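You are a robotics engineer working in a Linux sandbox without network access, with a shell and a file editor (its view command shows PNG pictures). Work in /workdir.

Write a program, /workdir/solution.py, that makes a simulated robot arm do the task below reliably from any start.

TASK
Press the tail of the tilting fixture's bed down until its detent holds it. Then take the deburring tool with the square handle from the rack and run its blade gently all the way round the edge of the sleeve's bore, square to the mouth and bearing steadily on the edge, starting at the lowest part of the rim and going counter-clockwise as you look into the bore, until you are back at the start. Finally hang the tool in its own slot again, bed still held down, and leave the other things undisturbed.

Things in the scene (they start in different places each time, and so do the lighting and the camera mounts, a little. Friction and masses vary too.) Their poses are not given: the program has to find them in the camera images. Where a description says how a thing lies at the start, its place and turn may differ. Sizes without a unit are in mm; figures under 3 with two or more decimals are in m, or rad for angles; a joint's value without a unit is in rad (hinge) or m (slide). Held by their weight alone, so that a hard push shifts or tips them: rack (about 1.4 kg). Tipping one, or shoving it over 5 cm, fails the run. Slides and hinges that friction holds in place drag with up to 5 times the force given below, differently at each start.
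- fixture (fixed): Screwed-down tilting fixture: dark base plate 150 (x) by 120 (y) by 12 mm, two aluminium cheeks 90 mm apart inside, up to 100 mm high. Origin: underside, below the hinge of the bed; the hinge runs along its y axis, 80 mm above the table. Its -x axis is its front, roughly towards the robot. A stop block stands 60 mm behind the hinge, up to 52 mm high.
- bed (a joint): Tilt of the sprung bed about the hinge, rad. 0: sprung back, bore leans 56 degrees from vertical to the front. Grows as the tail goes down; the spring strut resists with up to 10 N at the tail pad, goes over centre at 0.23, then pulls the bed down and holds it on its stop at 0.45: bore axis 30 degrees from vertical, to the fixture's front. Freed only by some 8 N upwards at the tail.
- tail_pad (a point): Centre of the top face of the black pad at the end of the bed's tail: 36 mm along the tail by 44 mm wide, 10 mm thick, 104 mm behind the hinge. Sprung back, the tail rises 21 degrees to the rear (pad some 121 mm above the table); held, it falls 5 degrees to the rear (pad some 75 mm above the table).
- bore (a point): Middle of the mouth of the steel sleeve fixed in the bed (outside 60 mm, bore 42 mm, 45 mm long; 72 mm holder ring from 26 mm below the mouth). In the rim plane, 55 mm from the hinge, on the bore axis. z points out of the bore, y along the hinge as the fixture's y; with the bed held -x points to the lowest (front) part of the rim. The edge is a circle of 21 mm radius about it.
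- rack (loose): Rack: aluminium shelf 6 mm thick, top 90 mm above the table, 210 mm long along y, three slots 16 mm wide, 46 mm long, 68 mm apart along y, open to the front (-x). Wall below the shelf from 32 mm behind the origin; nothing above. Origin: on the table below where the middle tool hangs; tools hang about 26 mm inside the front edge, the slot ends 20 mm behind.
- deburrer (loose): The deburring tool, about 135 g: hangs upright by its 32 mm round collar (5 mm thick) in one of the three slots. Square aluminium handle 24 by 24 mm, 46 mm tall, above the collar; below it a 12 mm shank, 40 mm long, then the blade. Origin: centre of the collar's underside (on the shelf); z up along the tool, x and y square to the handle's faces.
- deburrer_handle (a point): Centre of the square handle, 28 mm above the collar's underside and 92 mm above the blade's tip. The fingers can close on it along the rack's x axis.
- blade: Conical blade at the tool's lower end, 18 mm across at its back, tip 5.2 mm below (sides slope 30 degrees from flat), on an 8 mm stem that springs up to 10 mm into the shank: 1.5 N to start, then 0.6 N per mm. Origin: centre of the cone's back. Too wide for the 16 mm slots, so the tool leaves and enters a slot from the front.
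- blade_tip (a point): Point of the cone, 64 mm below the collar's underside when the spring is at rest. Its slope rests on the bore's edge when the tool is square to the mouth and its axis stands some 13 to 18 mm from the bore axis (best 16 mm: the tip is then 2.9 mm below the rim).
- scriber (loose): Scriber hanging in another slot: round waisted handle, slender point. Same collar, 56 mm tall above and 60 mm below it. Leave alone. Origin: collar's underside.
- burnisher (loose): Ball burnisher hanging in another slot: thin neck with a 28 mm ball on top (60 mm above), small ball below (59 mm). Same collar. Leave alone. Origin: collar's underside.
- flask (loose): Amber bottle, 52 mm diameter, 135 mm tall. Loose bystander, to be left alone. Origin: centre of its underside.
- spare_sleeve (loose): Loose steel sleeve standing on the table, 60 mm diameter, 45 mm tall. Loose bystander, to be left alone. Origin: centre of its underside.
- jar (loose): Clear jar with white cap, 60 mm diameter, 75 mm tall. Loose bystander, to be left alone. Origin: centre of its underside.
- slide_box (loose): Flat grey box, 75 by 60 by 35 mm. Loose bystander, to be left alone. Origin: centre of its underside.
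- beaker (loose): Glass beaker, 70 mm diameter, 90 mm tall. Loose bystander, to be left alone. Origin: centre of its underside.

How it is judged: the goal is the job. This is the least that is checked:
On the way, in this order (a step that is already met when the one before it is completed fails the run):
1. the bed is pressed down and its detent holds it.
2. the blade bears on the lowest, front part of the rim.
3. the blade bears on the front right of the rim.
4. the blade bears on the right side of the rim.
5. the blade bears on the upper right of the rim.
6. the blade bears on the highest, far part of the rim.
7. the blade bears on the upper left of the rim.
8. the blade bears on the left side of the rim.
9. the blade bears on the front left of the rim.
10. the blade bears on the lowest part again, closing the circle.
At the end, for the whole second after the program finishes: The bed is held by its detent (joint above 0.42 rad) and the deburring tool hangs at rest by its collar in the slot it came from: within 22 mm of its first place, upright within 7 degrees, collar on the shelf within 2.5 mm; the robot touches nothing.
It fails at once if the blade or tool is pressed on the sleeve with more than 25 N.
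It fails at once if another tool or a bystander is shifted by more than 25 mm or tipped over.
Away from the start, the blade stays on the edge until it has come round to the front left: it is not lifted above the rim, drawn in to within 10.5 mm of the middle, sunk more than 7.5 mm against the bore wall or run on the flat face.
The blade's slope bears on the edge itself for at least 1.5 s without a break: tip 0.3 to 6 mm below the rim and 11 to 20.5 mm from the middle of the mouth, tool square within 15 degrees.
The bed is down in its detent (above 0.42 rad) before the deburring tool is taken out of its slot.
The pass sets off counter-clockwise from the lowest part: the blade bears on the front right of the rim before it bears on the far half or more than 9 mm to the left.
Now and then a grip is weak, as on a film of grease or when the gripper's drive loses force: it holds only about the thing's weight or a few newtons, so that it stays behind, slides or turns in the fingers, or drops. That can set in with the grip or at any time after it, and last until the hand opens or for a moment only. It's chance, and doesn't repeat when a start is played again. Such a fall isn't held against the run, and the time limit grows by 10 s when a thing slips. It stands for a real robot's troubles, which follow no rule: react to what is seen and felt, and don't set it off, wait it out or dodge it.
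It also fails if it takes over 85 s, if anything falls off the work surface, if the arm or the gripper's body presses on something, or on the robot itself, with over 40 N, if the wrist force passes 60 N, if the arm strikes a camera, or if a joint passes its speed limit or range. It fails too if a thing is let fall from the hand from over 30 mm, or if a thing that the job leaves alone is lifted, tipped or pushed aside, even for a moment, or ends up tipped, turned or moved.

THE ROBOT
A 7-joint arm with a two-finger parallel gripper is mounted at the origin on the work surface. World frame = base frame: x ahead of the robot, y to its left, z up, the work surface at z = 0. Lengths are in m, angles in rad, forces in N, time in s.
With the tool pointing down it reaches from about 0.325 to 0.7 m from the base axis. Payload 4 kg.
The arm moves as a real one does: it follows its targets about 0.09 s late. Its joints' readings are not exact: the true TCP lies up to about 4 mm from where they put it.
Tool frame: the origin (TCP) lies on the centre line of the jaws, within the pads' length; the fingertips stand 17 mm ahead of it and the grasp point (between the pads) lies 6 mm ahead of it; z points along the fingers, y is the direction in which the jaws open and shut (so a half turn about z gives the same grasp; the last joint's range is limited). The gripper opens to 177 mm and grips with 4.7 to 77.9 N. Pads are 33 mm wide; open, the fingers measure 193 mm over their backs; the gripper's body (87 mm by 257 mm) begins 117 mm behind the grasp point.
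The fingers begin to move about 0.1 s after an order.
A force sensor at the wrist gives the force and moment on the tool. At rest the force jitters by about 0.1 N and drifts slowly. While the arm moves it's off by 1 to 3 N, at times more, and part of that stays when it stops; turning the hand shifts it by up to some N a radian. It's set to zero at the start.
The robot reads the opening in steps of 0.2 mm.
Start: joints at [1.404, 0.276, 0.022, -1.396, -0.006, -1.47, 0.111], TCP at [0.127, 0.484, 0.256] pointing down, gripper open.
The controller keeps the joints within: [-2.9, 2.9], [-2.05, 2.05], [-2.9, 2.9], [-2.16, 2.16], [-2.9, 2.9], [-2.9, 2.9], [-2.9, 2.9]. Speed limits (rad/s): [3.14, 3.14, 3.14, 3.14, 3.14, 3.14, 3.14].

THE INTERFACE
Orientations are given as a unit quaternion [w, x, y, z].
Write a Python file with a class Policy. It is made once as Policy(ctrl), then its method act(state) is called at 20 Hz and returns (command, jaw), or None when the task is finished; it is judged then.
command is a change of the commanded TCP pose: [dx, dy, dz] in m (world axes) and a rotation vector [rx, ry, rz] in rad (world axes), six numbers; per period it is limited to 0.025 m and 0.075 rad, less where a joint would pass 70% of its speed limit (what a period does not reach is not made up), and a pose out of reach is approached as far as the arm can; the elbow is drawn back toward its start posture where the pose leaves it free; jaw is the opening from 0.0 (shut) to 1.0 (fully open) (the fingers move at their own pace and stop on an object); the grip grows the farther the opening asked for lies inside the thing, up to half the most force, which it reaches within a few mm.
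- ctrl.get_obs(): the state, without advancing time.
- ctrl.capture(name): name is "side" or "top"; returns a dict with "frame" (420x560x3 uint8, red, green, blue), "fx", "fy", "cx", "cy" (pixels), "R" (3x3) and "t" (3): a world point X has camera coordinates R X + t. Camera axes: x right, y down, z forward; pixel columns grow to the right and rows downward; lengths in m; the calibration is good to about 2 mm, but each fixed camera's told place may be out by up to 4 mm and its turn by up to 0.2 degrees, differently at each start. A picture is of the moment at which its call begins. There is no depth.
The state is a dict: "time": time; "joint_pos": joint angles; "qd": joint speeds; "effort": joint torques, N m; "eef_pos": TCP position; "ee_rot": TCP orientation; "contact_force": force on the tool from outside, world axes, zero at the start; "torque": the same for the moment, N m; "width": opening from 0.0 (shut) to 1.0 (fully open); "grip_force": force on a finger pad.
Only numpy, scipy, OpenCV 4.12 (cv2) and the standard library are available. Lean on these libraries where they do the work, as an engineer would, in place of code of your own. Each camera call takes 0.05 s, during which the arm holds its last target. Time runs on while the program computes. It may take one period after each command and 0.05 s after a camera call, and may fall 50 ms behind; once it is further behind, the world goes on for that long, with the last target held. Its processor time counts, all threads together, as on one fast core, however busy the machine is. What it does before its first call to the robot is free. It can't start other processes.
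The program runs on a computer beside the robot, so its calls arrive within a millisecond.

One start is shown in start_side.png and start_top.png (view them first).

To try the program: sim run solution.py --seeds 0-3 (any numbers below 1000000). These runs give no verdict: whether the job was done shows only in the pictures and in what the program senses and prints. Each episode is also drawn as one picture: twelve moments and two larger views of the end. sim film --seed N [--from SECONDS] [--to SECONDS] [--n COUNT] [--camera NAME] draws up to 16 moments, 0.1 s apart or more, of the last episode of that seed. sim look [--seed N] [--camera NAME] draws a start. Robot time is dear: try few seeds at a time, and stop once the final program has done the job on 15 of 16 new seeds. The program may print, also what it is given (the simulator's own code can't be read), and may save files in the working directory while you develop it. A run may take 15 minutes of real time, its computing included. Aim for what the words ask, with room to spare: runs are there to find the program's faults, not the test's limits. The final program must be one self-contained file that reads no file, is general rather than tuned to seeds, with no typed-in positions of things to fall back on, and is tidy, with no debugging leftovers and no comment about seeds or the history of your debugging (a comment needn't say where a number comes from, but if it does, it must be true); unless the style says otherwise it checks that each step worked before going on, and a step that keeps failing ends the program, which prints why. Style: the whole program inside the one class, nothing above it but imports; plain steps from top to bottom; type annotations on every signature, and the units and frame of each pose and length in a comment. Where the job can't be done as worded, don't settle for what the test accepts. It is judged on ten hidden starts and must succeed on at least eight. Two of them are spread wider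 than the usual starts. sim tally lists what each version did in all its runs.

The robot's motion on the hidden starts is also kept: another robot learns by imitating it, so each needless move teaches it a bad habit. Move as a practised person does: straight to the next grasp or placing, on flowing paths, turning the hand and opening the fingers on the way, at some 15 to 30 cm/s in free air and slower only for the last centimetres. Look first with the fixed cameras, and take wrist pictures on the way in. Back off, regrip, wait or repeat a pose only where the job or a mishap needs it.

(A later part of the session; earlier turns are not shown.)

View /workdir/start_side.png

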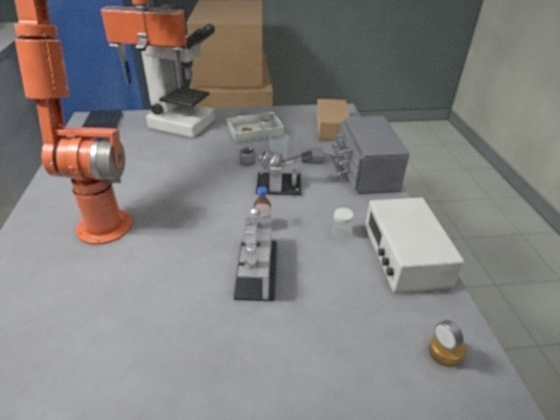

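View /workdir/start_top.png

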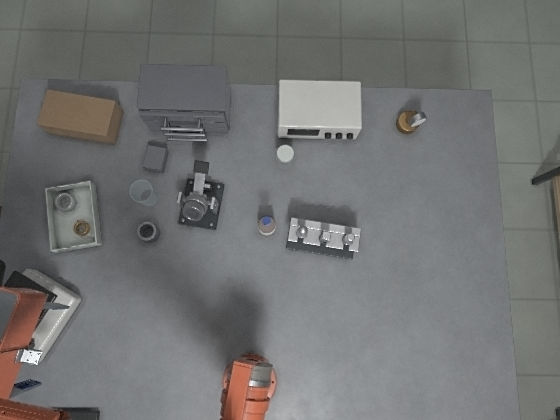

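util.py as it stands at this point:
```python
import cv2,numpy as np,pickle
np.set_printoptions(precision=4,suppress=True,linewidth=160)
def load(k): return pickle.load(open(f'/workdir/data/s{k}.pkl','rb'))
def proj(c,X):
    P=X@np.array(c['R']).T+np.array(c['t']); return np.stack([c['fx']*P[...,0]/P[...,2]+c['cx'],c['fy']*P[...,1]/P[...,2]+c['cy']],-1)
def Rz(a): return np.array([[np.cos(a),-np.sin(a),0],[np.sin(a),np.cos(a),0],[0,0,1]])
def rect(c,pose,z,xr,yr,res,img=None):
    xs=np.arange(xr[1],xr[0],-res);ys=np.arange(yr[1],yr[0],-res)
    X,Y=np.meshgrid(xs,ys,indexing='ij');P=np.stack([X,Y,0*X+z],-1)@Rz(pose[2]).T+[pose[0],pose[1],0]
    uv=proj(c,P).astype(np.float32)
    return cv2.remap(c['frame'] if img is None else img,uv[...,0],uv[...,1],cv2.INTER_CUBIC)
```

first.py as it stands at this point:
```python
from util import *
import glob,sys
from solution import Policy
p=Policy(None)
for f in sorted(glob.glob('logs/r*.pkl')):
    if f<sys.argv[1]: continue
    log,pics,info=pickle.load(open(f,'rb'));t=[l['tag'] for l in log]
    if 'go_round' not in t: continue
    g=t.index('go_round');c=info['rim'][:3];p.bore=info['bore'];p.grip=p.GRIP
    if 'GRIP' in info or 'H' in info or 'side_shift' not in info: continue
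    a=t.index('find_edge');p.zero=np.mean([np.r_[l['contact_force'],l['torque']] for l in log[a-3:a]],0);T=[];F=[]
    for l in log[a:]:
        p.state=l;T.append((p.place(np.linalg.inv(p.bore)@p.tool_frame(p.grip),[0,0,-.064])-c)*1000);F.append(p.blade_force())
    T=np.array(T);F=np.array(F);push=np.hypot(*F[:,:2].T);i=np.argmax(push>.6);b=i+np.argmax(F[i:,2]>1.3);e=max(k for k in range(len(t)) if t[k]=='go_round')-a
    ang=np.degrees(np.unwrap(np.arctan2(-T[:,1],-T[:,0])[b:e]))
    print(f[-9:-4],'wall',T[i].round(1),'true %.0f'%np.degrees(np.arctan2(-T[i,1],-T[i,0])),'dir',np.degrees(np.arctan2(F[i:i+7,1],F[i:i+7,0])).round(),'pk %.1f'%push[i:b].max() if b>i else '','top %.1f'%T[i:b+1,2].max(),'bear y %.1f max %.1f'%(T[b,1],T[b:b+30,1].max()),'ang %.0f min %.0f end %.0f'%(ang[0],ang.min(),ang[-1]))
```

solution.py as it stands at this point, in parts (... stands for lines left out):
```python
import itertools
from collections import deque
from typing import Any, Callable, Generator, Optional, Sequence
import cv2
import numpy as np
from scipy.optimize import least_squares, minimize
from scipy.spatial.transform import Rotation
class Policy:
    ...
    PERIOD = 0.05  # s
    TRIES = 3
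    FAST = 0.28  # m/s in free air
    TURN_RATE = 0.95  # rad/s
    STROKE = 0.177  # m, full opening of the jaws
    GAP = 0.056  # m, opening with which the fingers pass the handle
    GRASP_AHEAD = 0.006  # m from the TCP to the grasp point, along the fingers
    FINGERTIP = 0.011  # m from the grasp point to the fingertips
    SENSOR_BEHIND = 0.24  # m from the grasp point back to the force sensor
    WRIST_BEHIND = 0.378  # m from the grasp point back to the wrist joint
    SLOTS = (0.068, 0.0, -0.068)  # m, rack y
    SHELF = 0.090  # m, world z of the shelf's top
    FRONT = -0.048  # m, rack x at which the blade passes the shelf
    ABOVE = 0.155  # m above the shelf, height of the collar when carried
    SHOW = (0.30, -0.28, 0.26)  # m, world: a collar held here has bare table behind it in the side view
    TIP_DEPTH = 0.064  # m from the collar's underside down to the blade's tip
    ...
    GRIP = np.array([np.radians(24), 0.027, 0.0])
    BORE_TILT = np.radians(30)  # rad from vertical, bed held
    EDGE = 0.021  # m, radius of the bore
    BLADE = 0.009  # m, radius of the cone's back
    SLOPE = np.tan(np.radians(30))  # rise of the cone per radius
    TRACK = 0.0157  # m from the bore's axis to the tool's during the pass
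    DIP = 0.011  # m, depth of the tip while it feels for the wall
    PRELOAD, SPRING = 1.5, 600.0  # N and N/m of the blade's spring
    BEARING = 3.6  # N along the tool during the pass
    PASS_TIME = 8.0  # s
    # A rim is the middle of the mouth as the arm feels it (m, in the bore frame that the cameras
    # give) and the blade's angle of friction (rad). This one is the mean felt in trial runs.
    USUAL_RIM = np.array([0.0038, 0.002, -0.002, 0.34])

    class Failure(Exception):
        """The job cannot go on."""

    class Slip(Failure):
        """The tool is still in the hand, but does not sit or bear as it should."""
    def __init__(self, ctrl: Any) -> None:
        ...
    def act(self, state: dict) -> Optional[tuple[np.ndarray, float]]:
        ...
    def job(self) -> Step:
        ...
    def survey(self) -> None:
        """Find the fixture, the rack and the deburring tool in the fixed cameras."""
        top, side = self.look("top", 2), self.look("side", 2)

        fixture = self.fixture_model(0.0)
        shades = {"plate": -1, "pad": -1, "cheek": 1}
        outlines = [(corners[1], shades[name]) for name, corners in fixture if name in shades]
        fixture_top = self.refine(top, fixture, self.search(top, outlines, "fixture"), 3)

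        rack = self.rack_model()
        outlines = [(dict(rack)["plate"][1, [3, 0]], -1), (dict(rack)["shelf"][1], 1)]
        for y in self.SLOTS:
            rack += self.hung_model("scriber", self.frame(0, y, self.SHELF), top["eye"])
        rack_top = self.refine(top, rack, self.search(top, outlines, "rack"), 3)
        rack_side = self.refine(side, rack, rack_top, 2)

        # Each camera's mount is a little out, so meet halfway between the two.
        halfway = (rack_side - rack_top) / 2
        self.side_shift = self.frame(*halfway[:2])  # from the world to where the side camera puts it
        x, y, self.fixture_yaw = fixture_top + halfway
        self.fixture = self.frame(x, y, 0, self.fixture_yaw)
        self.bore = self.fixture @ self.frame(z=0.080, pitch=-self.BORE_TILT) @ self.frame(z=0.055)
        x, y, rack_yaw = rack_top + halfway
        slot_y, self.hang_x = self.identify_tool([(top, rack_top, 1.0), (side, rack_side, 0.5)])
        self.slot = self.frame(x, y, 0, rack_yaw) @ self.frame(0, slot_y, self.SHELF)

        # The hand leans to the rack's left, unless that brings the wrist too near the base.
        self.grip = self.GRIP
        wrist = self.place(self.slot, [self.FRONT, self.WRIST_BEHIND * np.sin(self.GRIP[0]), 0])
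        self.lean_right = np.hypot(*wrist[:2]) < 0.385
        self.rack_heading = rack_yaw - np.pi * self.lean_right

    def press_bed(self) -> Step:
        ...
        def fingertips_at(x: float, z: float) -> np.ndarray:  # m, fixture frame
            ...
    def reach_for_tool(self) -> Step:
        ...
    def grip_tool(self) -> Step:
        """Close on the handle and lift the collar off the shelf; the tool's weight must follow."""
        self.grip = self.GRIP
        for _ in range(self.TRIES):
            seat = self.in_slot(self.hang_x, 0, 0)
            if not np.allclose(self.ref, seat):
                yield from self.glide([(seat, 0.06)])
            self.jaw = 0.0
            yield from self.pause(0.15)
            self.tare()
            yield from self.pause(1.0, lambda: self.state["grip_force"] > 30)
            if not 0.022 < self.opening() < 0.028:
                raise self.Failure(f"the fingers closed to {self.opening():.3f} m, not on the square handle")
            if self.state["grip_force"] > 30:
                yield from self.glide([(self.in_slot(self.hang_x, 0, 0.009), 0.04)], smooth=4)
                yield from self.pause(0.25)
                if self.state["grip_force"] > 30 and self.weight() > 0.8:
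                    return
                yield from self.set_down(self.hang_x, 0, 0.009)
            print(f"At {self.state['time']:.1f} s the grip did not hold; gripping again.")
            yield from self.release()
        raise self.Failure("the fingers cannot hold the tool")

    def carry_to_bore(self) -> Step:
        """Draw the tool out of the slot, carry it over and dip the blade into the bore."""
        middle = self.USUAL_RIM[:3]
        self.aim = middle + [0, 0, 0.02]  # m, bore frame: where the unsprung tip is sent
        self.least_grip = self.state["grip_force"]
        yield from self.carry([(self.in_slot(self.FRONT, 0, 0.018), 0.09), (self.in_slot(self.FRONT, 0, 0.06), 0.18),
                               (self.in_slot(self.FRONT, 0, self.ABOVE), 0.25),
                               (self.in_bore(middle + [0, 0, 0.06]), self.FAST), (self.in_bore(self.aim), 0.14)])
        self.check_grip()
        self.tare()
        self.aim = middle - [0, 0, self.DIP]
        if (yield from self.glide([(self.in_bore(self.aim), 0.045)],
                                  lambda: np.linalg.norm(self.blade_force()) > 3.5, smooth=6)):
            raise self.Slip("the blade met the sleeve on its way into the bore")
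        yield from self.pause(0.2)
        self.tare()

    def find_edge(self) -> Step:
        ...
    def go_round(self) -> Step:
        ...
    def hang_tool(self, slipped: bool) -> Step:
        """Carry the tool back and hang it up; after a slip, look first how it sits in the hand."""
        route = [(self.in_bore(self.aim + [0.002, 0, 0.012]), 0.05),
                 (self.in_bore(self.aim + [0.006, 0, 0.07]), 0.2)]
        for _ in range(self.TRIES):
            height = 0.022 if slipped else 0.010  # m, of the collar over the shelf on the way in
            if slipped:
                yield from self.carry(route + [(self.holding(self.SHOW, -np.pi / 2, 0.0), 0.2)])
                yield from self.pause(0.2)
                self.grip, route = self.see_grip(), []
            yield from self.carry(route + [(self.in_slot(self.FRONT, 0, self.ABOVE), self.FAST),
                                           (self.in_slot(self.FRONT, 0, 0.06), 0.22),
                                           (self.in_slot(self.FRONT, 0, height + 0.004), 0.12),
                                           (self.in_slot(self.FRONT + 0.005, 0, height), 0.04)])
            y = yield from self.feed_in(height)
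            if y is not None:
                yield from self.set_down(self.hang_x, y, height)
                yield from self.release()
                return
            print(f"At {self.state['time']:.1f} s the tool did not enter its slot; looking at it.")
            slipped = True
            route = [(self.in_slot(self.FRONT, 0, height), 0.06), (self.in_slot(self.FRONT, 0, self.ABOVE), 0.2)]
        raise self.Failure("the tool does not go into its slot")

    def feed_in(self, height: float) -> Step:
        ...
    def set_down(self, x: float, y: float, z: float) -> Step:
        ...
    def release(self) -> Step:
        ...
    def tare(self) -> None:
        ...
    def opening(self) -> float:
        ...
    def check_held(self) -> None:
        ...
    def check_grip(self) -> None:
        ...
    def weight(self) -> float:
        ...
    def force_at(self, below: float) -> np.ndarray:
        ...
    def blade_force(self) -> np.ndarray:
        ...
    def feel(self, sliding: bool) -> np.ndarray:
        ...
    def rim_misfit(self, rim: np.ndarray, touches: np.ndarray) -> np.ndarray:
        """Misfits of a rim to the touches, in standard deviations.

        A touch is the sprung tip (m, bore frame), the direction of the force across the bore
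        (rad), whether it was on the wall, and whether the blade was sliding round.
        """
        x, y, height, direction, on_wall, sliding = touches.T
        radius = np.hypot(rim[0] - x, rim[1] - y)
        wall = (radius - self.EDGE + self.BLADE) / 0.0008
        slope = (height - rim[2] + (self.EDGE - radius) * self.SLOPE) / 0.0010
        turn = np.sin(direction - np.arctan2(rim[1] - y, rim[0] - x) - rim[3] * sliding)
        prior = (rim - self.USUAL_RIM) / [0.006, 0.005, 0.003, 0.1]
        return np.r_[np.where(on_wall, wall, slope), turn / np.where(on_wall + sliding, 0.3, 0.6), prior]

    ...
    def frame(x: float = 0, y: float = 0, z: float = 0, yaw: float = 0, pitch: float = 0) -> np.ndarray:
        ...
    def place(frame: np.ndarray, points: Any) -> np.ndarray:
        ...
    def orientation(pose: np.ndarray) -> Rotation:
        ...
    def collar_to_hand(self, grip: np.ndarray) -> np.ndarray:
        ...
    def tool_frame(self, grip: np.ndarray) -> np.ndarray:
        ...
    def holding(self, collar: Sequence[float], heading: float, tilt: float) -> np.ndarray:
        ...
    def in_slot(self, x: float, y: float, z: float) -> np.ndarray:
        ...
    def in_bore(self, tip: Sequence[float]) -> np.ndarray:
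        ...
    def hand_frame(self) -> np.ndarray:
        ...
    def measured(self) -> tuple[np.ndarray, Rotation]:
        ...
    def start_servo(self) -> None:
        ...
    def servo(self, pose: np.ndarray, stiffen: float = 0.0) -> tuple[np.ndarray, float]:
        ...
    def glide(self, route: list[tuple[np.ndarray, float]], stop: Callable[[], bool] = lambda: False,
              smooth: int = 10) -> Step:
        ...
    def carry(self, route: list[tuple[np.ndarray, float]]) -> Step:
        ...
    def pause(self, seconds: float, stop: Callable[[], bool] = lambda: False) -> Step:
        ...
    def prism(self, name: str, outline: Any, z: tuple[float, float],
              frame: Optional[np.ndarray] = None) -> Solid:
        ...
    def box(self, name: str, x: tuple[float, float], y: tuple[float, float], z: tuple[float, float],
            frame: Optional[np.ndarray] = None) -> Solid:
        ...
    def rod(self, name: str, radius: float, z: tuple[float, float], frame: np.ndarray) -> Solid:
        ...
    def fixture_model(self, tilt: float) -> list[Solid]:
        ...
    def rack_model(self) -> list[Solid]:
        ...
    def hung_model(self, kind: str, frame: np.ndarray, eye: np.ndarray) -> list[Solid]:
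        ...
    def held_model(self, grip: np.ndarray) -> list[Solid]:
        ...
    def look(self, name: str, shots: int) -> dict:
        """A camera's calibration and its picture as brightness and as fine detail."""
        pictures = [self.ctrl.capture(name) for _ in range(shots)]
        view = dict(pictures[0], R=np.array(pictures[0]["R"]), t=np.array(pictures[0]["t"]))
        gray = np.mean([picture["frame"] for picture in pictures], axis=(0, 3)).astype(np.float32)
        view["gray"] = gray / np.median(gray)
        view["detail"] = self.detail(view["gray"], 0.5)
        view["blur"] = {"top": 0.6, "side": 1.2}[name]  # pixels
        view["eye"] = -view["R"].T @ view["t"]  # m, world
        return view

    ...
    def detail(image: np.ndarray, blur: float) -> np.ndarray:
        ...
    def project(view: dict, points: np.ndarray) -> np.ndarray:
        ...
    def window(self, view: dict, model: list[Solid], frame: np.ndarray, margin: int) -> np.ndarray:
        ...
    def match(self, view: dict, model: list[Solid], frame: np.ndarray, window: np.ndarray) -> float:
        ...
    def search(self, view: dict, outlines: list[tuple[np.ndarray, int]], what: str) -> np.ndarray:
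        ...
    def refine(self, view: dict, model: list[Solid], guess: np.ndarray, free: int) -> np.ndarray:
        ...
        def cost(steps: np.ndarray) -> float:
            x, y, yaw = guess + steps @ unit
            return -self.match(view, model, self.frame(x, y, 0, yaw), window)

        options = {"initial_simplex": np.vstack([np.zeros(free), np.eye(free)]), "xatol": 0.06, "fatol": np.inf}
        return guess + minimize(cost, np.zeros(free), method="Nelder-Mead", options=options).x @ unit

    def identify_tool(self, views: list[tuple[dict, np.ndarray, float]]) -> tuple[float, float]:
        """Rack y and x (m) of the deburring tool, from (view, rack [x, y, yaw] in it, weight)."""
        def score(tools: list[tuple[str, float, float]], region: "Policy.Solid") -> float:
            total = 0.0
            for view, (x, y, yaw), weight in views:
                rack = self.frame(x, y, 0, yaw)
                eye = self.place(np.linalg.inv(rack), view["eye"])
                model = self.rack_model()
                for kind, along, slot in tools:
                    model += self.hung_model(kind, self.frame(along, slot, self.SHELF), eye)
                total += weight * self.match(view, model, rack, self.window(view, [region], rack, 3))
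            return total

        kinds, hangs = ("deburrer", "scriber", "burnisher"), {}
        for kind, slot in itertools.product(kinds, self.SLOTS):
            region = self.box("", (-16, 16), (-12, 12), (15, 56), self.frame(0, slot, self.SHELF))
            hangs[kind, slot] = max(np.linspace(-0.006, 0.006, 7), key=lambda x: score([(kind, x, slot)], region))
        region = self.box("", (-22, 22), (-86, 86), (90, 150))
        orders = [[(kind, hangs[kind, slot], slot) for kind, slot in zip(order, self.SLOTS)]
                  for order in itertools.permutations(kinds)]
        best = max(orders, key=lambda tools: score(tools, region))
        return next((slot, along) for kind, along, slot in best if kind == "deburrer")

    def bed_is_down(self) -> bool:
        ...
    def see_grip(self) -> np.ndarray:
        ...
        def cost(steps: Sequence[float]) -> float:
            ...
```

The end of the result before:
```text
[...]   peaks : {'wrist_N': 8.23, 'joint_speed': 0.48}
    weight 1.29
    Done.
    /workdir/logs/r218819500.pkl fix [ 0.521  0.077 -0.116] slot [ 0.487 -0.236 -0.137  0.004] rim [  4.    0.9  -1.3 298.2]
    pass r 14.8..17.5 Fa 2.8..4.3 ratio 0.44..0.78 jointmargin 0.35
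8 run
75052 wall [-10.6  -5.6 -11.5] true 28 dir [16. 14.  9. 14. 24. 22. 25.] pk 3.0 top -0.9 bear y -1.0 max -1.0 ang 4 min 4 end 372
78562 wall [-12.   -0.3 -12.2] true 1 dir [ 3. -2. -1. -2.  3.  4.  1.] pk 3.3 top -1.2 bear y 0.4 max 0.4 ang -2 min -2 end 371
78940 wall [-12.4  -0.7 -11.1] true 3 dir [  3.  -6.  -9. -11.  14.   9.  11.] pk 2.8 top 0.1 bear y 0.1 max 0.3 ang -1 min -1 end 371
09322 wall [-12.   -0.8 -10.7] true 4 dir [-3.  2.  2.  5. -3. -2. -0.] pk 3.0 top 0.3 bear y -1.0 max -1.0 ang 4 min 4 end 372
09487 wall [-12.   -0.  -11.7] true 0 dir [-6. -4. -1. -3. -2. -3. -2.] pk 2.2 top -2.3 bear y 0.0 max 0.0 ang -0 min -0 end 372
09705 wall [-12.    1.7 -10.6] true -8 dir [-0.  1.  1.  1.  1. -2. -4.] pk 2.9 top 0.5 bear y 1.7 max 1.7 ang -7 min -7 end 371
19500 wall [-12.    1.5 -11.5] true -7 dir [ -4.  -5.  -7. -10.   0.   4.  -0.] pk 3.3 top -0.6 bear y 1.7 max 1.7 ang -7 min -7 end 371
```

```bash
cd /workdir; python3 - <<'E'
from util import *
log,pics,info=pickle.load(open('logs/r218790588.pkl','rb'))
for l in log:
    if l['felt'] is not None and l['tag']=='find_edge' and (l['time']<17.6 or np.abs(l['felt'][1]).max()>.4): print('%.2f'%l['time'],(l['felt'][0]*1000).round(1),l['felt'][1].round(1),(l['felt'][2][:3]*1000).round(1),l['grip_force'].__round__(1),round(l['width']*177,1))
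E
python3 plot.py logs/r218790588.pkl /tmp/a.png; ls pics | tail -30
```

View /tmp/a.png

```text
14.92 [  2.1  -0.6 -13. ] [-0.2 -0.  -0.2] [ 3.8  2.  -2. ] 38.8 23.7
14.97 [  1.8  -0.2 -13.1] [-0.2 -0.2 -0.3] [ 3.8  2.  -2. ] 38.8 23.7
15.02 [  1.6   0.1 -13. ] [-0.2  0.  -0.1] [ 3.8  2.  -2. ] 38.8 23.7
15.07 [  1.6   0.1 -13. ] [-0.3  0.  -0.2] [ 3.8  2.  -2. ] 38.8 23.7
15.12 [  1.7   0.  -12.9] [-0.5  0.1 -0.3] [ 3.8  2.  -2. ] 38.8 23.7
15.17 [  1.7  -0.  -13. ] [-0.1  0.1  0.3] [ 3.8  2.  -2. ] 38.8 23.7
15.22 [  1.5   0.3 -13.3] [ 0.1 -0.1  0.1] [ 3.8  2.  -2. ] 38.8 23.7
15.27 [  0.9   0.9 -13.6] [ 0.2 -0.2  0. ] [ 3.8  2.  -2. ] 38.8 23.7
15.32 [  0.2   1.3 -13.9] [ 0.3 -0.  -0. ] [ 3.8  2.  -2. ] 38.8 23.7
15.37 [ -0.6   1.8 -14.1] [ 0.4  0.1 -0.2] [ 3.8  2.  -2. ] 38.8 23.7
15.42 [ -1.2   2.3 -14.1] [ 0.3  0.1 -0.1] [ 3.8  2.  -2. ] 38.8 23.7
15.47 [ -1.7   2.6 -14. ] [0.4 0.  0.1] [ 3.8  2.  -2. ] 38.8 23.7
15.52 [ -2.1   2.8 -13.8] [ 0.6 -0.   0. ] [ 3.8  2.  -2. ] 38.8 23.7
15.57 [ -2.5   2.9 -13.6] [ 0.6  0.1 -0.1] [ 9.4  4.1 -2. ] 38.8 23.7
15.62 [ -3.    3.1 -13.4] [0.6 0.1 0.1] [ 9.1  4.6 -2. ] 38.8 23.7
15.67 [ -3.5   3.3 -13.3] [ 0.5  0.1 -0.2] [ 9.1  4.6 -2. ] 38.8 23.7
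15.72 [ -3.8   3.3 -13.1] [ 0.3  0.1 -0.3] [ 9.1  4.6 -2. ] 38.8 23.7
15.77 [ -3.6   3.3 -12.7] [ 0.3  0.  -0.4] [ 9.1  4.6 -2. ] 38.8 23.7
15.82 [ -3.9   3.4 -11.8] [ 0.7 -0.1 -0.4] [ 8.8  4.  -2. ] 38.8 23.7
15.87 [ -5.1   3.8 -10.5] [ 0.2  0.1 -0.6] [ 8.8  4.  -2. ] 38.8 23.7
15.92 [-4.9  3.7 -8.9] [ 0.2  0.  -0.7] [ 8.8  4.  -2. ] 38.8 23.7
15.97 [-4.1  3.6 -7.2] [ 0.3  0.1 -0.4] [ 8.8  4.  -2. ] 38.8 23.7
16.02 [-3.1  3.8 -5.6] [ 0.6  0.6 -0.2] [ 8.8  4.  -2. ] 38.8 23.7
16.37 [-3.5  4.3 -2. ] [0.6 0.7 0.1] [ 8.8  4.  -2. ] 38.8 23.7
16.42 [-4.2  4.1 -2.2] [0.7 0.7 0.2] [ 8.8  4.  -2. ] 38.8 23.7
16.47 [-4.9  3.7 -2.6] [ 0.7  0.6 -0.1] [ 8.8  4.  -2. ] 38.8 23.7
16.52 [-5.4  3.5 -2.8] [ 0.5  0.7 -0.2] [ 8.8  4.  -2. ] 38.8 23.7
16.57 [-5.2  3.4 -2.9] [0.7 0.7 0. ] [ 8.8  4.  -2. ] 38.8 23.7
16.62 [-5.   3.4 -3.1] [0.8 0.6 0.3] [ 8.8  4.  -2. ] 38.8 23.7
16.67 [-5.2  3.6 -3.7] [ 0.6  0.7 -0.1] [ 8.8  4.  -2. ] 38.8 23.7
16.72 [-5.4  3.7 -4.4] [ 0.6  0.6 -0.2] [ 8.8  4.  -2. ] 38.8 23.7
16.77 [-5.6  3.6 -5.1] [ 0.6  0.6 -0.2] [ 8.8  4.  -2. ] 38.8 23.7
16.82 [-5.7  3.6 -5.6] [ 0.6  0.6 -0.1] [ 8.8  4.  -2. ] 38.8 23.7
16.87 [-5.8  3.6 -6.1] [ 0.7  0.6 -0.1] [ 8.8  4.  -2. ] 38.8 23.7
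16.92 [-5.8  3.6 -6.5] [ 0.7  0.7 -0. ] [ 8.8  4.  -2. ] 38.8 23.7
16.97 [-5.8  3.7 -7. ] [ 0.6  0.7 -0.1] [ 8.8  4.  -2. ] 38.8 23.7
17.02 [-5.9  3.7 -7.5] [0.7 0.7 0. ] [ 8.8  4.  -2. ] 38.8 23.7
17.07 [-5.9  3.7 -7.9] [ 0.6  0.7 -0.1] [ 8.8  4.  -2. ] 38.8 23.7
17.12 [-5.9  3.7 -8.3] [ 0.6  0.6 -0.3] [ 8.3  5.1 -2. ] 38.8 23.7
17.17 [-5.9  3.7 -8.8] [ 0.7  0.7 -0.1] [ 7.4  6.9 -2. ] 38.8 23.7
17.22 [-5.9  3.7 -9.2] [0.7 0.7 0.1] [ 3.4 12.3 -2. ] 38.8 23.7
17.27 [-5.9  3.7 -9.6] [ 0.6  0.7 -0.2] [ 2.9 12.6 -2. ] 38.8 23.7
17.32 [ -5.9   3.8 -10. ] [ 0.6  0.7 -0.2] [ 2.9 12.6 -2. ] 38.8 23.7
17.37 [ -5.9   3.8 -10.4] [0.7 0.6 0.2] [ 2.9 12.6 -2. ] 38.8 23.7
17.42 [ -6.    3.8 -10.8] [ 0.6  0.7 -0.2] [ 2.9 12.6 -2. ] 38.8 23.7
17.47 [ -6.2   3.8 -11.2] [ 0.6  0.6 -0.2] [ 2.9 12.6 -2. ] 38.8 23.7
35.24 [-10.7   1.8 -12.8] [-0.1  0.  -0.5] [ 3.8  2.  -2. ] 38.9 23.7
35.39 [-12.1   1.2 -12.8] [ 0.6 -0.6 -0.2] [-1.3 -4.1 -2. ] 38.9 23.7
35.44 [-12.5   0.9 -12.8] [ 0.7 -0.7 -0.3] [-2.8 -6.2 -2. ] 38.9 23.7
35.49 [-12.9   0.5 -12.8] [ 0.7 -0.4 -0.4] [-2.6 -5.9 -2. ] 38.9 23.7
35.54 [-13.2  -0.  -12.6] [ 0.6 -0.3 -0.4] [-2.6 -5.8 -2. ] 38.9 23.7
35.59 [-13.4  -0.2 -12.3] [ 0.5 -0.6 -0.7] [-3.  -6.4 -2. ] 38.9 23.7
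35.64 [-13.1   0.2 -11.8] [ 0.6 -0.5 -0.6] [-3.2 -6.7 -2. ] 38.9 23.7
35.69 [-13.2   0.4 -10.7] [ 1.6 -1.2 -0.7] [-3.3 -6.7 -2. ] 38.9 23.7
35.74 [-13.    0.5  -9. ] [ 1.6 -1.2 -0.4] [-3.3 -6.7 -2. ] 38.9 23.7
35.79 [-12.8   0.7  -7.2] [ 1.2 -1.2 -0.6] [-3.3 -6.7 -2. ] 38.9 23.7
36.59 [-18.1  -9.   -2.8] [-0.2 -0.3 -0.4] [-3.3 -6.7 -2. ] 38.9 23.7
36.74 [-17.   -7.   -3.9] [-0.2  0.1 -0.4] [-3.3 -6.7 -2. ] 38.9 23.7
36.84 [-17.   -5.5  -5.4] [0.3 0.2 0.5] [-3.3 -6.7 -2. ] 38.9 23.7
36.89 [-17.   -6.1  -5.8] [0.9 0.2 1.4] [-3.3 -6.7 -2. ] 38.9 23.7
36.94 [-17.1  -6.6  -6.2] [1.1 0.3 1.6] [-3.3 -6.7 -2. ] 38.9 23.7
film_57_19.png
film_57_20.png
film_57_21.png
film_61_22.png
film_61_23.png
film_61_24.png
film_61_25.png
film_63_14.png
film_63_24.png
film_75_100.png
film_75_101.png
film_75_102.png
film_75_103.png
film_75_104.png
film_75_105.png
film_75_106.png
film_75_107.png
film_75_108.png
film_75_109.png
film_75_110.png
film_75_111.png
film_83_100.png
film_83_103.png
film_83_112.png
film_83_113.png
film_83_114.png
film_83_115.png
film_83_116.png
film_83_117.png
look_1.png
```

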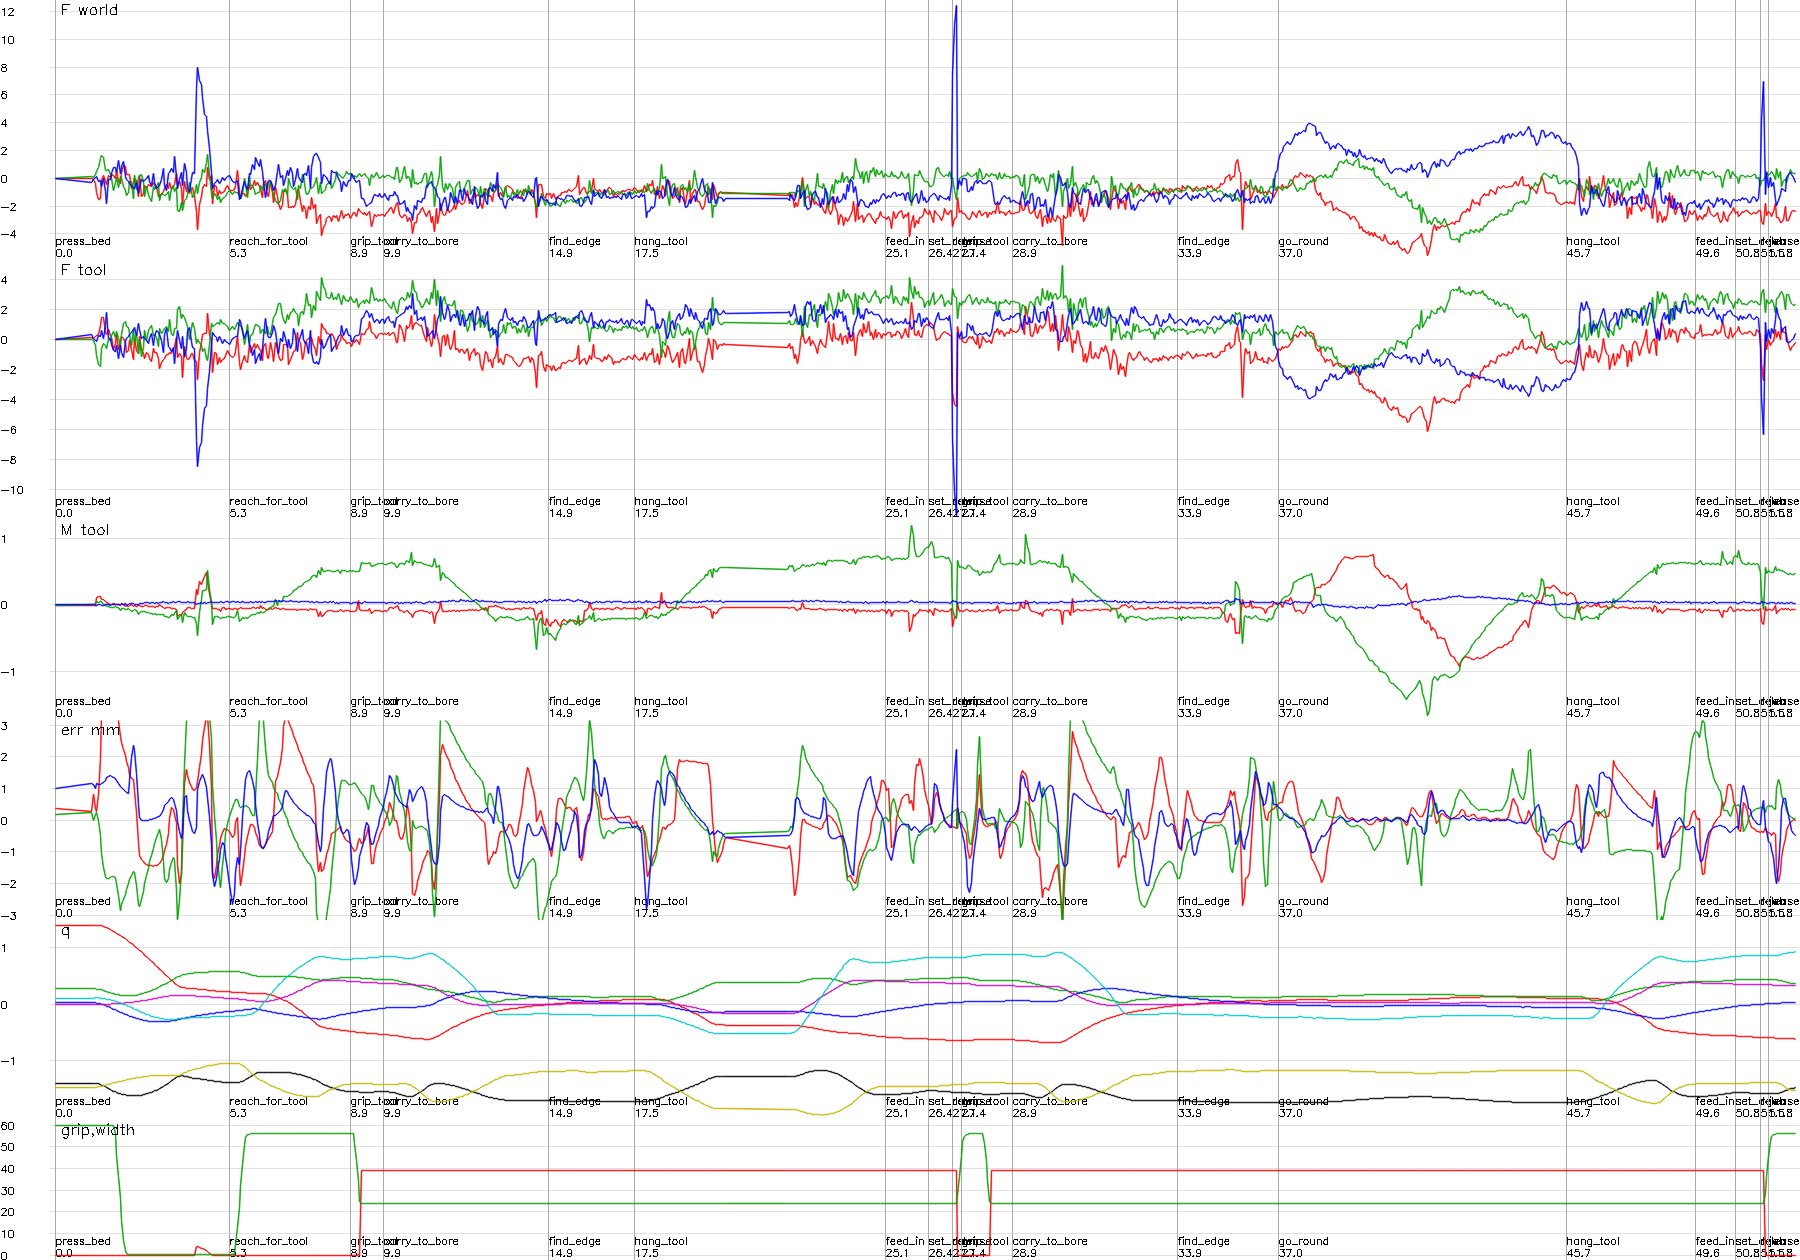

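```bash
cd /workdir; python3 - <<'E'
from util import *
res=.0004;ims=[]
for cam in('top','side'):
  row=[]
  for z in(0.012,):
    R=[rect(load(k)[cam][0],(0,0,0),z,(-.12,.12),(-.12,.12),res) for k in range(24)]
    for im in(R[0],R[5],np.mean(R,0).astype(np.uint8)):
        im=im.copy()
        for r in(.06,.08,.1):cv2.circle(im,(300,300),int(r/res),(0,255,0))
        row.append(im)
  ims.append(np.hstack(row))
cv2.imwrite('/tmp/a.png',np.vstack(ims)[...,::-1])
E
```

View /tmp/a.png

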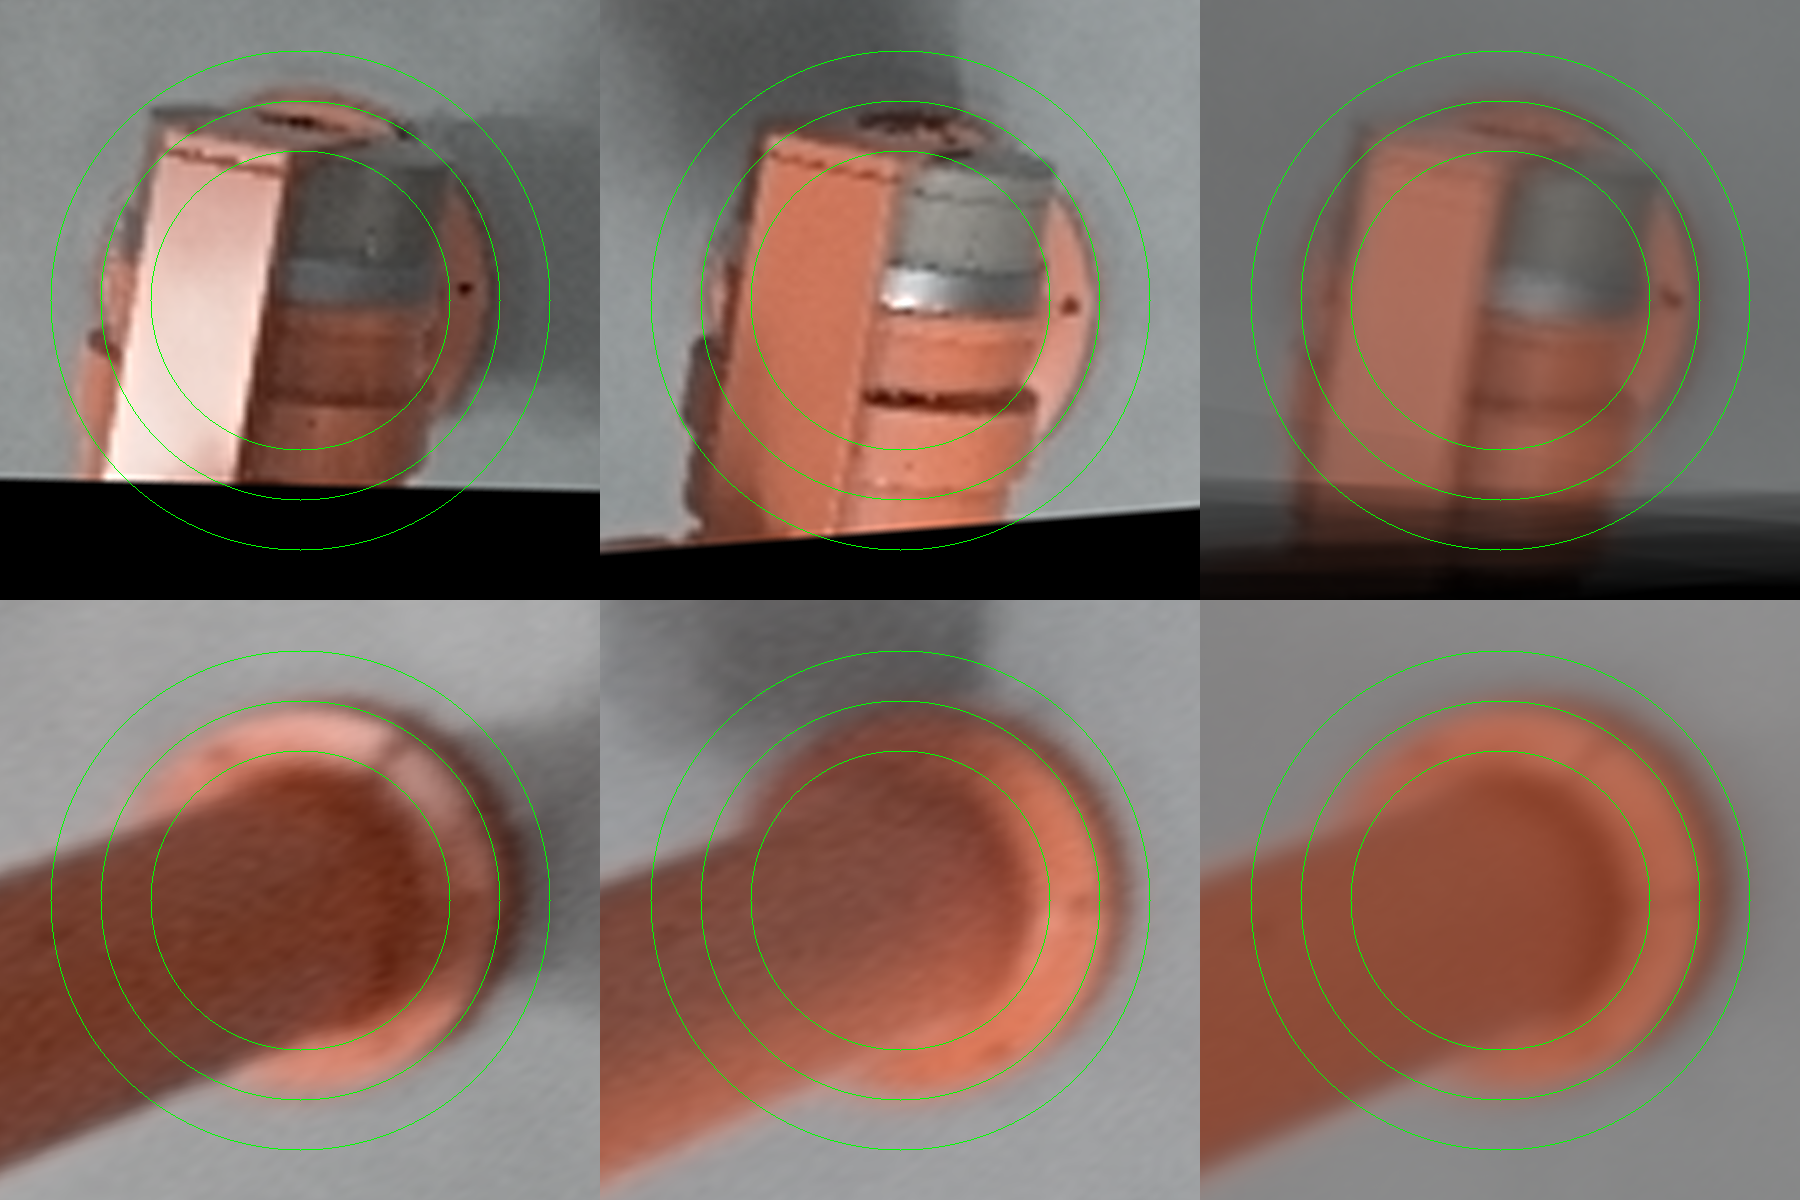

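```bash
cd /workdir; cat > base.py <<'E'
from util import *
from solution import Policy
import glob
from scipy.optimize import least_squares
from scipy.ndimage import map_coordinates
class C:
    def __init__(s,p): s.p=list(p)
    def capture(s,n): return s.p.pop(0)[2]
def foot(p,view,rgb,z,arcs):
    red=(rgb[...,0]-rgb[...,1])/(rgb[...,0]+rgb[...,1]+20)
    a=np.radians(np.concatenate([np.arange(*x,3) for x in arcs]));u=np.c_[np.cos(a),np.sin(a)];r=np.arange(.064,.098,.0005)
    P=u[:,None]*r[:,None];uv=p.project(view,np.dstack([P,np.full(P.shape[:2],z)]))
    prof=map_coordinates(red,[uv[...,1],uv[...,0]],order=1,mode='nearest')
    from scipy.ndimage import gaussian_filter1d as gf
    e=r[gf(prof,3,axis=1,order=1).argmin(1)]
    E=u*e[:,None]
    o=least_squares(lambda c:np.hypot(*(E-c).T)-.079,[0,0],loss='cauchy',f_scale=.001)
    o2=least_squares(lambda c:np.hypot(*(E-c[:2]).T)-c[2],[*o.x,.079],loss='cauchy',f_scale=.001)
    return o.x,o2.x[2],np.median(np.abs(o.fun))
rows=[];seen=set()
for f in sorted(glob.glob('logs/r*.pkl')):
    log,pics,info=pickle.load(open(f,'rb'))
    if 'rim' not in info or 'GRIP' in info or '217928953' in f or info['rim'][3]==.34 or info.get('rack_heading',0)<-2: continue
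    key=tuple(np.round(pics[0][2]['t'],5))
    if key in seen: continue
    seen.add(key)
    p=Policy(C(pics));R=[];o=p.refine
    p.refine=lambda *a:(R.append(o(*a)),R[-1])[1]
    p.survey();q=Policy(C(pics));vt=q.look('top',2);vs=q.look('side',2)
    bt=foot(p,vt,np.mean([x[2]['frame'] for x in pics[:2]],0),.010,[(-120,-55),(-24,15)]);bs=foot(p,vs,np.mean([x[2]['frame'] for x in pics[2:4]],0),.002,[(-165,10)])
    rows.append(np.r_[p.place(info['bore'],info['rim'][:3]),R[0],R[1],R[2],bt[0],bs[0],bt[1:],bs[1:]])
A=np.array(rows);np.save('/tmp/A.npy',A);print(len(A),(A[:,12:]*1000).mean(0),(A[:,12:]*1000).std(0))
E
OMP_NUM_THREADS=1 python3 base.py; cat > base2.py <<'E'
from util import *
from solution import Policy as P
A=np.load('/tmp/A.npy');bt=A[:,12:14];bs=A[:,14:16];d=A[:,9:11]-A[:,6:8]
print('side-top',d.std(0)*1000,'after',(d-bs+bt).mean(0)*1000,(d-bs+bt).std(0)*1000)
def rim(off):
    o=[]
    for a,e in zip(A,off):
        B=P.frame(*(a[3:5]+e),0,a[5])@P.frame(z=.08,pitch=-np.pi/6)@P.frame(z=.055);r=(a[:3]-B[:3,3])@B[:3,:3]
        r[0]+=(e-old[len(o)])@[-np.sin(a[8]),np.cos(a[8])]*-1;o.append(r)
    o=np.array(o)*1000;return o.mean(0).round(1),o.std(0).round(2),np.abs(o-o.mean(0)).max(0).round(1)
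old=d/2
print('now',*rim(d/2))
for wx in(0,.3,.5):
  for wy in(0,.2,.4): print(wx,wy,*rim(-bt+(d-bs+bt)*[wx,wy]))
E
python3 base2.py
```

```text
40 [ 0.9721 -0.698  -0.5796  0.7552 78.7634  0.4268 78.0506  0.5527] [3.1194 3.6015 2.8423 4.2683 1.7784 0.1473 0.7127 0.1313]
side-top [3.577  4.6885] after [ 1.9565 -1.5489] [2.8249 2.8993]
now [ 3.6  2.2 -1.8] [3.26 2.7  1.26] [8.  9.3 4.3]
0 0 [ 4.   1.5 -2.4] [5.05 1.44 0.69] [14.9  3.6  2. ]
0 0.2 [ 4.3  1.8 -2.4] [5.12 1.58 0.71] [15.5  4.   2. ]
0 0.4 [ 4.6  2.1 -2.4] [5.24 1.89 0.74] [16.1  6.2  2. ]
0.3 0 [ 3.5  1.5 -2.1] [4.92 1.32 0.83] [13.8  3.6  2.4]
0.3 0.2 [ 3.8  1.8 -2.1] [4.97 1.48 0.85] [14.4  4.   2.4]
0.3 0.4 [ 4.   2.1 -2.1] [5.08 1.81 0.87] [15.1  6.2  2.4]
0.5 0 [ 3.1  1.4 -1.9] [4.89 1.26 1.02] [13.1  3.6  2.9]
0.5 0.2 [ 3.4  1.7 -1.9] [4.93 1.43 1.03] [13.8  4.   2.9]
0.5 0.4 [ 3.7  2.  -1.9] [5.03 1.77 1.05] [14.4  6.2  2.9]
```

```bash
cd /workdir; sed -i 's/\]\*-1;o.append/];o.append/' base2.py; python3 base2.py
```

```text
side-top [3.577  4.6885] after [ 1.9565 -1.5489] [2.8249 2.8993]
now [ 3.6  2.2 -1.8] [3.26 2.7  1.26] [8.  9.3 4.3]
0 0 [ 5.2  1.5 -2.4] [2.68 1.44 0.69] [6.9 3.6 2. ]
0 0.2 [ 4.9  1.8 -2.4] [2.79 1.58 0.71] [6.8 4.  2. ]
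0 0.4 [ 4.6  2.1 -2.4] [3.03 1.89 0.74] [6.7 6.2 2. ]
0.3 0 [ 4.8  1.5 -2.1] [2.87 1.32 0.83] [7.2 3.6 2.4]
0.3 0.2 [ 4.5  1.8 -2.1] [3.   1.48 0.85] [7.2 4.  2.4]
0.3 0.4 [ 4.2  2.1 -2.1] [3.24 1.81 0.87] [7.1 6.2 2.4]
0.5 0 [ 4.5  1.4 -1.9] [3.08 1.26 1.02] [7.6 3.6 2.9]
0.5 0.2 [ 4.2  1.7 -1.9] [3.21 1.43 1.03] [7.6 4.  2.9]
0.5 0.4 [ 3.9  2.  -1.9] [3.46 1.77 1.05] [7.7 6.2 2.9]
```

```bash
cd /workdir; cat >> base2.py <<'E'
o=[]
for a,e,o_ in zip(A,-bt,old):
    B=P.frame(*(a[3:5]+e),0,a[5])@P.frame(z=.08,pitch=-np.pi/6)@P.frame(z=.055);r=(a[:3]-B[:3,3])@B[:3,:3];r[0]+=(e-o_)@[-np.sin(a[8]),np.cos(a[8])];o.append(r*1000)
o=np.array(o);print(np.corrcoef(np.c_[o,A[:,3:9],bt].T)[:3].round(2));print(o[:,0].round(1))
E
python3 base2.py | tail -6; python3 - <<'E'
s=open('/workdir/solution.py').read()
a=s.index("        # Each camera's mount is a little out");b=s.index("        self.fixture = self.frame(x, y, 0, self.fixture_yaw)")
s=s[:a]+'''        # The cameras' mounts are a little out. The robot's foot shows by how much for the top
        # one, and the rack then shows it for the side one.
        top_error = np.r_[self.find_foot(top), 0.0]
        self.side_shift = self.frame(*(rack_side - rack_top + top_error)[:2])  # world to side view's world
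        x, y, self.fixture_yaw = fixture_top - top_error
'''+s[b:]
s=s.replace("rack_top + halfway","rack_top - top_error")
s=s.replace('''        gray = np.mean([picture["frame"] for picture in pictures], axis=(0, 3)).astype(np.float32)
''','''        view["frame"] = np.mean([picture["frame"] for picture in pictures], axis=0, dtype=np.float32)
        gray = view["frame"].mean(axis=2)
''')
s=s.replace('''    def identify_tool(''','''    def find_foot(self, view: dict) -> np.ndarray:
        """Where (m, world x and y) the top view puts the middle of the robot's orange foot."""
        foot_radius, foot_height = 0.079, 0.010  # m
        red, green = view["frame"][..., 0], view["frame"][..., 1]
        angles = np.radians(np.r_[-120:-55:3, -24:15:3])  # the arcs that the arm leaves in view
        rays, radii = np.c_[np.cos(angles), np.sin(angles)], np.arange(0.064, 0.098, 0.0005)
        points = np.dstack([rays[:, None] * radii[:, None], np.full((len(rays), len(radii)), foot_height)])
        redness = cv2.remap((red - green) / (red + green + 20), self.project(view, points).astype(np.float32),
                            None, cv2.INTER_LINEAR)
        outline = rays * radii[gaussian_filter1d(redness, 3, order=1).argmin(axis=1), None]
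        fit = least_squares(lambda middle: np.hypot(*(outline - middle).T) - foot_radius, [0.0, 0.0],
                            loss="cauchy", f_scale=0.001)
        return fit.x if np.median(np.abs(fit.fun)) < 0.0015 else np.zeros(2)

    def identify_tool(''')
s=s.replace("from scipy.optimize","from scipy.ndimage import gaussian_filter1d\nfrom scipy.optimize")
s=s.replace('''        yield from self.pause(0.2)
        self.tare()

    def find_edge''','''        yield from self.pause(0.15)
        graze = self.blade_force() * [1, 1, 0]
        if np.linalg.norm(graze) > 0.6:
            self.aim += 0.006 * graze / np.linalg.norm(graze)
            yield from self.glide([(self.in_bore(self.aim), 0.02)], smooth=3)
            yield from self.pause(0.2)
        self.tare()

    def find_edge''')
s=s.replace("[0.0038, 0.002, -0.002, 0.34]","[0.004, 0.0015, -0.0024, 0.34]").replace("[0.006, 0.005, 0.003, 0.1]","[0.006, 0.003, 0.003, 0.1]")
open('/workdir/solution.py','w').write(s)
E
python3 mkdev.py; sim run dev.py --seeds 103,110,101,118-122 | grep -v -e printed -e drawn -e grip\ \\[ | sed 's/(forces smoothed.*limit)//';  python3 first.py logs/r2189
```

```text
0.5 0.4 [ 3.9  2.  -1.9] [3.46 1.77 1.05] [7.7 6.2 2.9]
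[[ 1.   -0.68 -0.68  0.2  -0.28  0.62  0.38 -0.17  0.38 -0.03 -0.1 ]
 [-0.68  1.    0.39 -0.2   0.49 -0.62  0.08 -0.04 -0.19  0.04  0.05]
 [-0.68  0.39  1.   -0.07  0.13 -0.46 -0.31  0.27 -0.34 -0.02  0.01]]
[ 9.   4.6  1.3  5.1 -1.6  7.   7.8  2.1  6.3  7.1 -0.1  1.8  2.3  3.   6.1  3.7  3.2 10.2  6.6  2.   6.6  4.6  5.7  5.8  5.8  5.8  8.7  5.1  6.2  7.1  5.6
  8.1  7.9  5.6  2.8  2.6  6.1 10.7  7.9  3.7]
seed 103: ran (34.87 s, 0.87 s of it while the program computed)
  peaks : {'wrist_N': 7.43, 'joint_speed': 0.26}
    weight 1.36
    Done.
    /workdir/logs/r218957593.pkl fix [0.536 0.01  0.285] slot [ 0.406 -0.182 -3.126 -0.002] rim [  1.3  -1.9  -3.7 353. ]
    pass r 15.4..17.7 Fa 3.2..4.3 ratio 0.33..0.84 jointmargin 0.42
seed 110: ran (32.82 s, 0.88 s of it while the program computed)
  peaks : {'wrist_N': 9.22, 'joint_speed': 0.52}
    weight 1.83
    Done.
    /workdir/logs/r218954914.pkl fix [0.466 0.132 0.003] slot [ 0.467 -0.223  0.039  0.002] rim [  7.6   0.8  -2.6 381. ]
    pass r 15.4..17.9 Fa 3.1..4.3 ratio 0.46..0.85 jointmargin 0.23
seed 101: ran (34.72 s, 0.87 s of it while the program computed)
  peaks : {'wrist_N': 7.15, 'joint_speed': 0.23}
    weight 1.64
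    Done.
    /workdir/logs/r218956985.pkl fix [ 0.466 -0.003  0.072] slot [ 0.401 -0.189 -3.288  0.002] rim [  0.3  -1.5  -3.3 345.3]
    pass r 15.5..17.9 Fa 3.0..4.2 ratio 0.47..0.87 jointmargin 0.24
seed 118: ran (34.32 s, 1.07 s of it while the program computed)
  peaks : {'wrist_N': 8.7, 'joint_speed': 0.53}
    weight 1.40
    Done.
    /workdir/logs/r218957539.pkl fix [ 0.479  0.032 -0.223] slot [ 0.449 -0.376  0.162  0.002] rim [  4.1   1.9  -1.5 347.8]
    pass r 15.1..18.0 Fa 3.2..4.5 ratio 0.35..0.80 jointmargin 0.30
seed 119: ran (35.65 s, 1.0 s of it while the program computed)
  peaks : {'wrist_N': 9.1, 'joint_speed': 0.47}
    weight 1.77
    Done.
    /workdir/logs/r218989635.pkl fix [ 0.481  0.174 -0.289] slot [ 0.497 -0.481 -0.343  0.002] rim [  2.8   1.6  -2.2 318.8]
    pass r 14.7..17.9 Fa 2.9..4.4 ratio 0.46..0.88 jointmargin 0.41
seed 120: ran (34.07 s, 0.87 s of it while the program computed)
  peaks : {'wrist_N': 8.7, 'joint_speed': 0.41}
    weight 1.27
    Done.
    /workdir/logs/r218989625.pkl fix [0.6   0.011 0.121] slot [ 0.398 -0.44  -0.142  0.006] rim [  8.5  -1.   -2.3 315.6]
    pass r 15.0..18.1 Fa 3.1..4.4 ratio 0.36..0.71 jointmargin 0.35
seed 121: ran (32.73 s, 0.93 s of it while the program computed)
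  peaks : {'wrist_N': 8.2, 'joint_speed': 0.53}
    weight 1.38
    Done.
    /workdir/logs/r218987205.pkl fix [0.481 0.156 0.06 ] slot [ 0.532 -0.189 -0.14   0.006] rim [  2.9   2.9  -2.3 389. ]
    pass r 15.2..18.0 Fa 3.1..4.4 ratio 0.48..0.83 jointmargin 0.35
seed 122: ran (59.52 s, 5.62 s of it while the program computed)
  peaks : {'wrist_N': 9.66, 'joint_speed': 0.48}
    weight 1.39
    At 14.3 s the blade met the sleeve on its way into the bore; hanging the tool up to grip it afresh.
    seen grip 24.8 [23.4 -3.9]
    weight 1.56
    At 30.9 s the blade met the sleeve on its way into the bore; hanging the tool up to grip it afresh.
    seen grip 24.4 [24.7 -3.4]
    weight 1.32
    At 47.5 s the blade met the sleeve on its way into the bore; hanging the tool up to grip it afresh.
    seen grip 22.8 [24.4 -3.2]
    Stopped at 58.1 s: the pass failed 3 times.
    /workdir/logs/r219012438.pkl fix [ 0.599  0.094 -0.293] slot [ 0.418 -0.288 -0.31   0.006] rim [0. 0. 0. 0.]
8 run
54914 wall [-12.    1.6 -10.6] true -8 dir [ -9. -12.  -9.  -8.  -0.   3.   2.] pk 2.5 top 0.4 bear y 0.9 max 1.0 ang -4 min -4 end 372
56985 wall [-11.7   2.9 -10.1] true -14 dir [-12. -11. -20. -27. -18. -18. -18.] pk 3.5 top -1.7 bear y 3.0 max 3.1 ang -10 min -13 end 371
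57539 wall [-11.9   0.2 -11.7] true -1 dir [ 5. -3. -6. -1.  3.  2.  0.] pk 2.6 top -0.7 bear y -0.1 max -0.0 ang 0 min 0 end 372
57593 wall [-11.7   3.2  -9.6] true -15 dir [ -7. -10. -10. -17. -17. -19. -17.] pk 3.1 top 1.3 bear y 0.4 max 0.5 ang -1 min -2 end 372
87205 wall [-12.   -1.1 -11. ] true 5 dir [ 1. -2. -4. -1.  5. 11.  8.] pk 3.1 top -0.0 bear y 0.5 max 0.5 ang -2 min -2 end 372
89625 wall [-11.7   2.8 -10.8] true -14 dir [ -9. -12. -16. -18. -15. -11. -11.] pk 2.9 top -2.7 bear y 2.5 max 3.0 ang -9 min -13 end 373
89635 wall [-12.    0.2 -11. ] true -1 dir [-10. -13. -14.  -7.   8.   6.   2.] pk 3.0 top 0.2 bear y -0.0 max 0.1 ang 0 min -1 end 371
```

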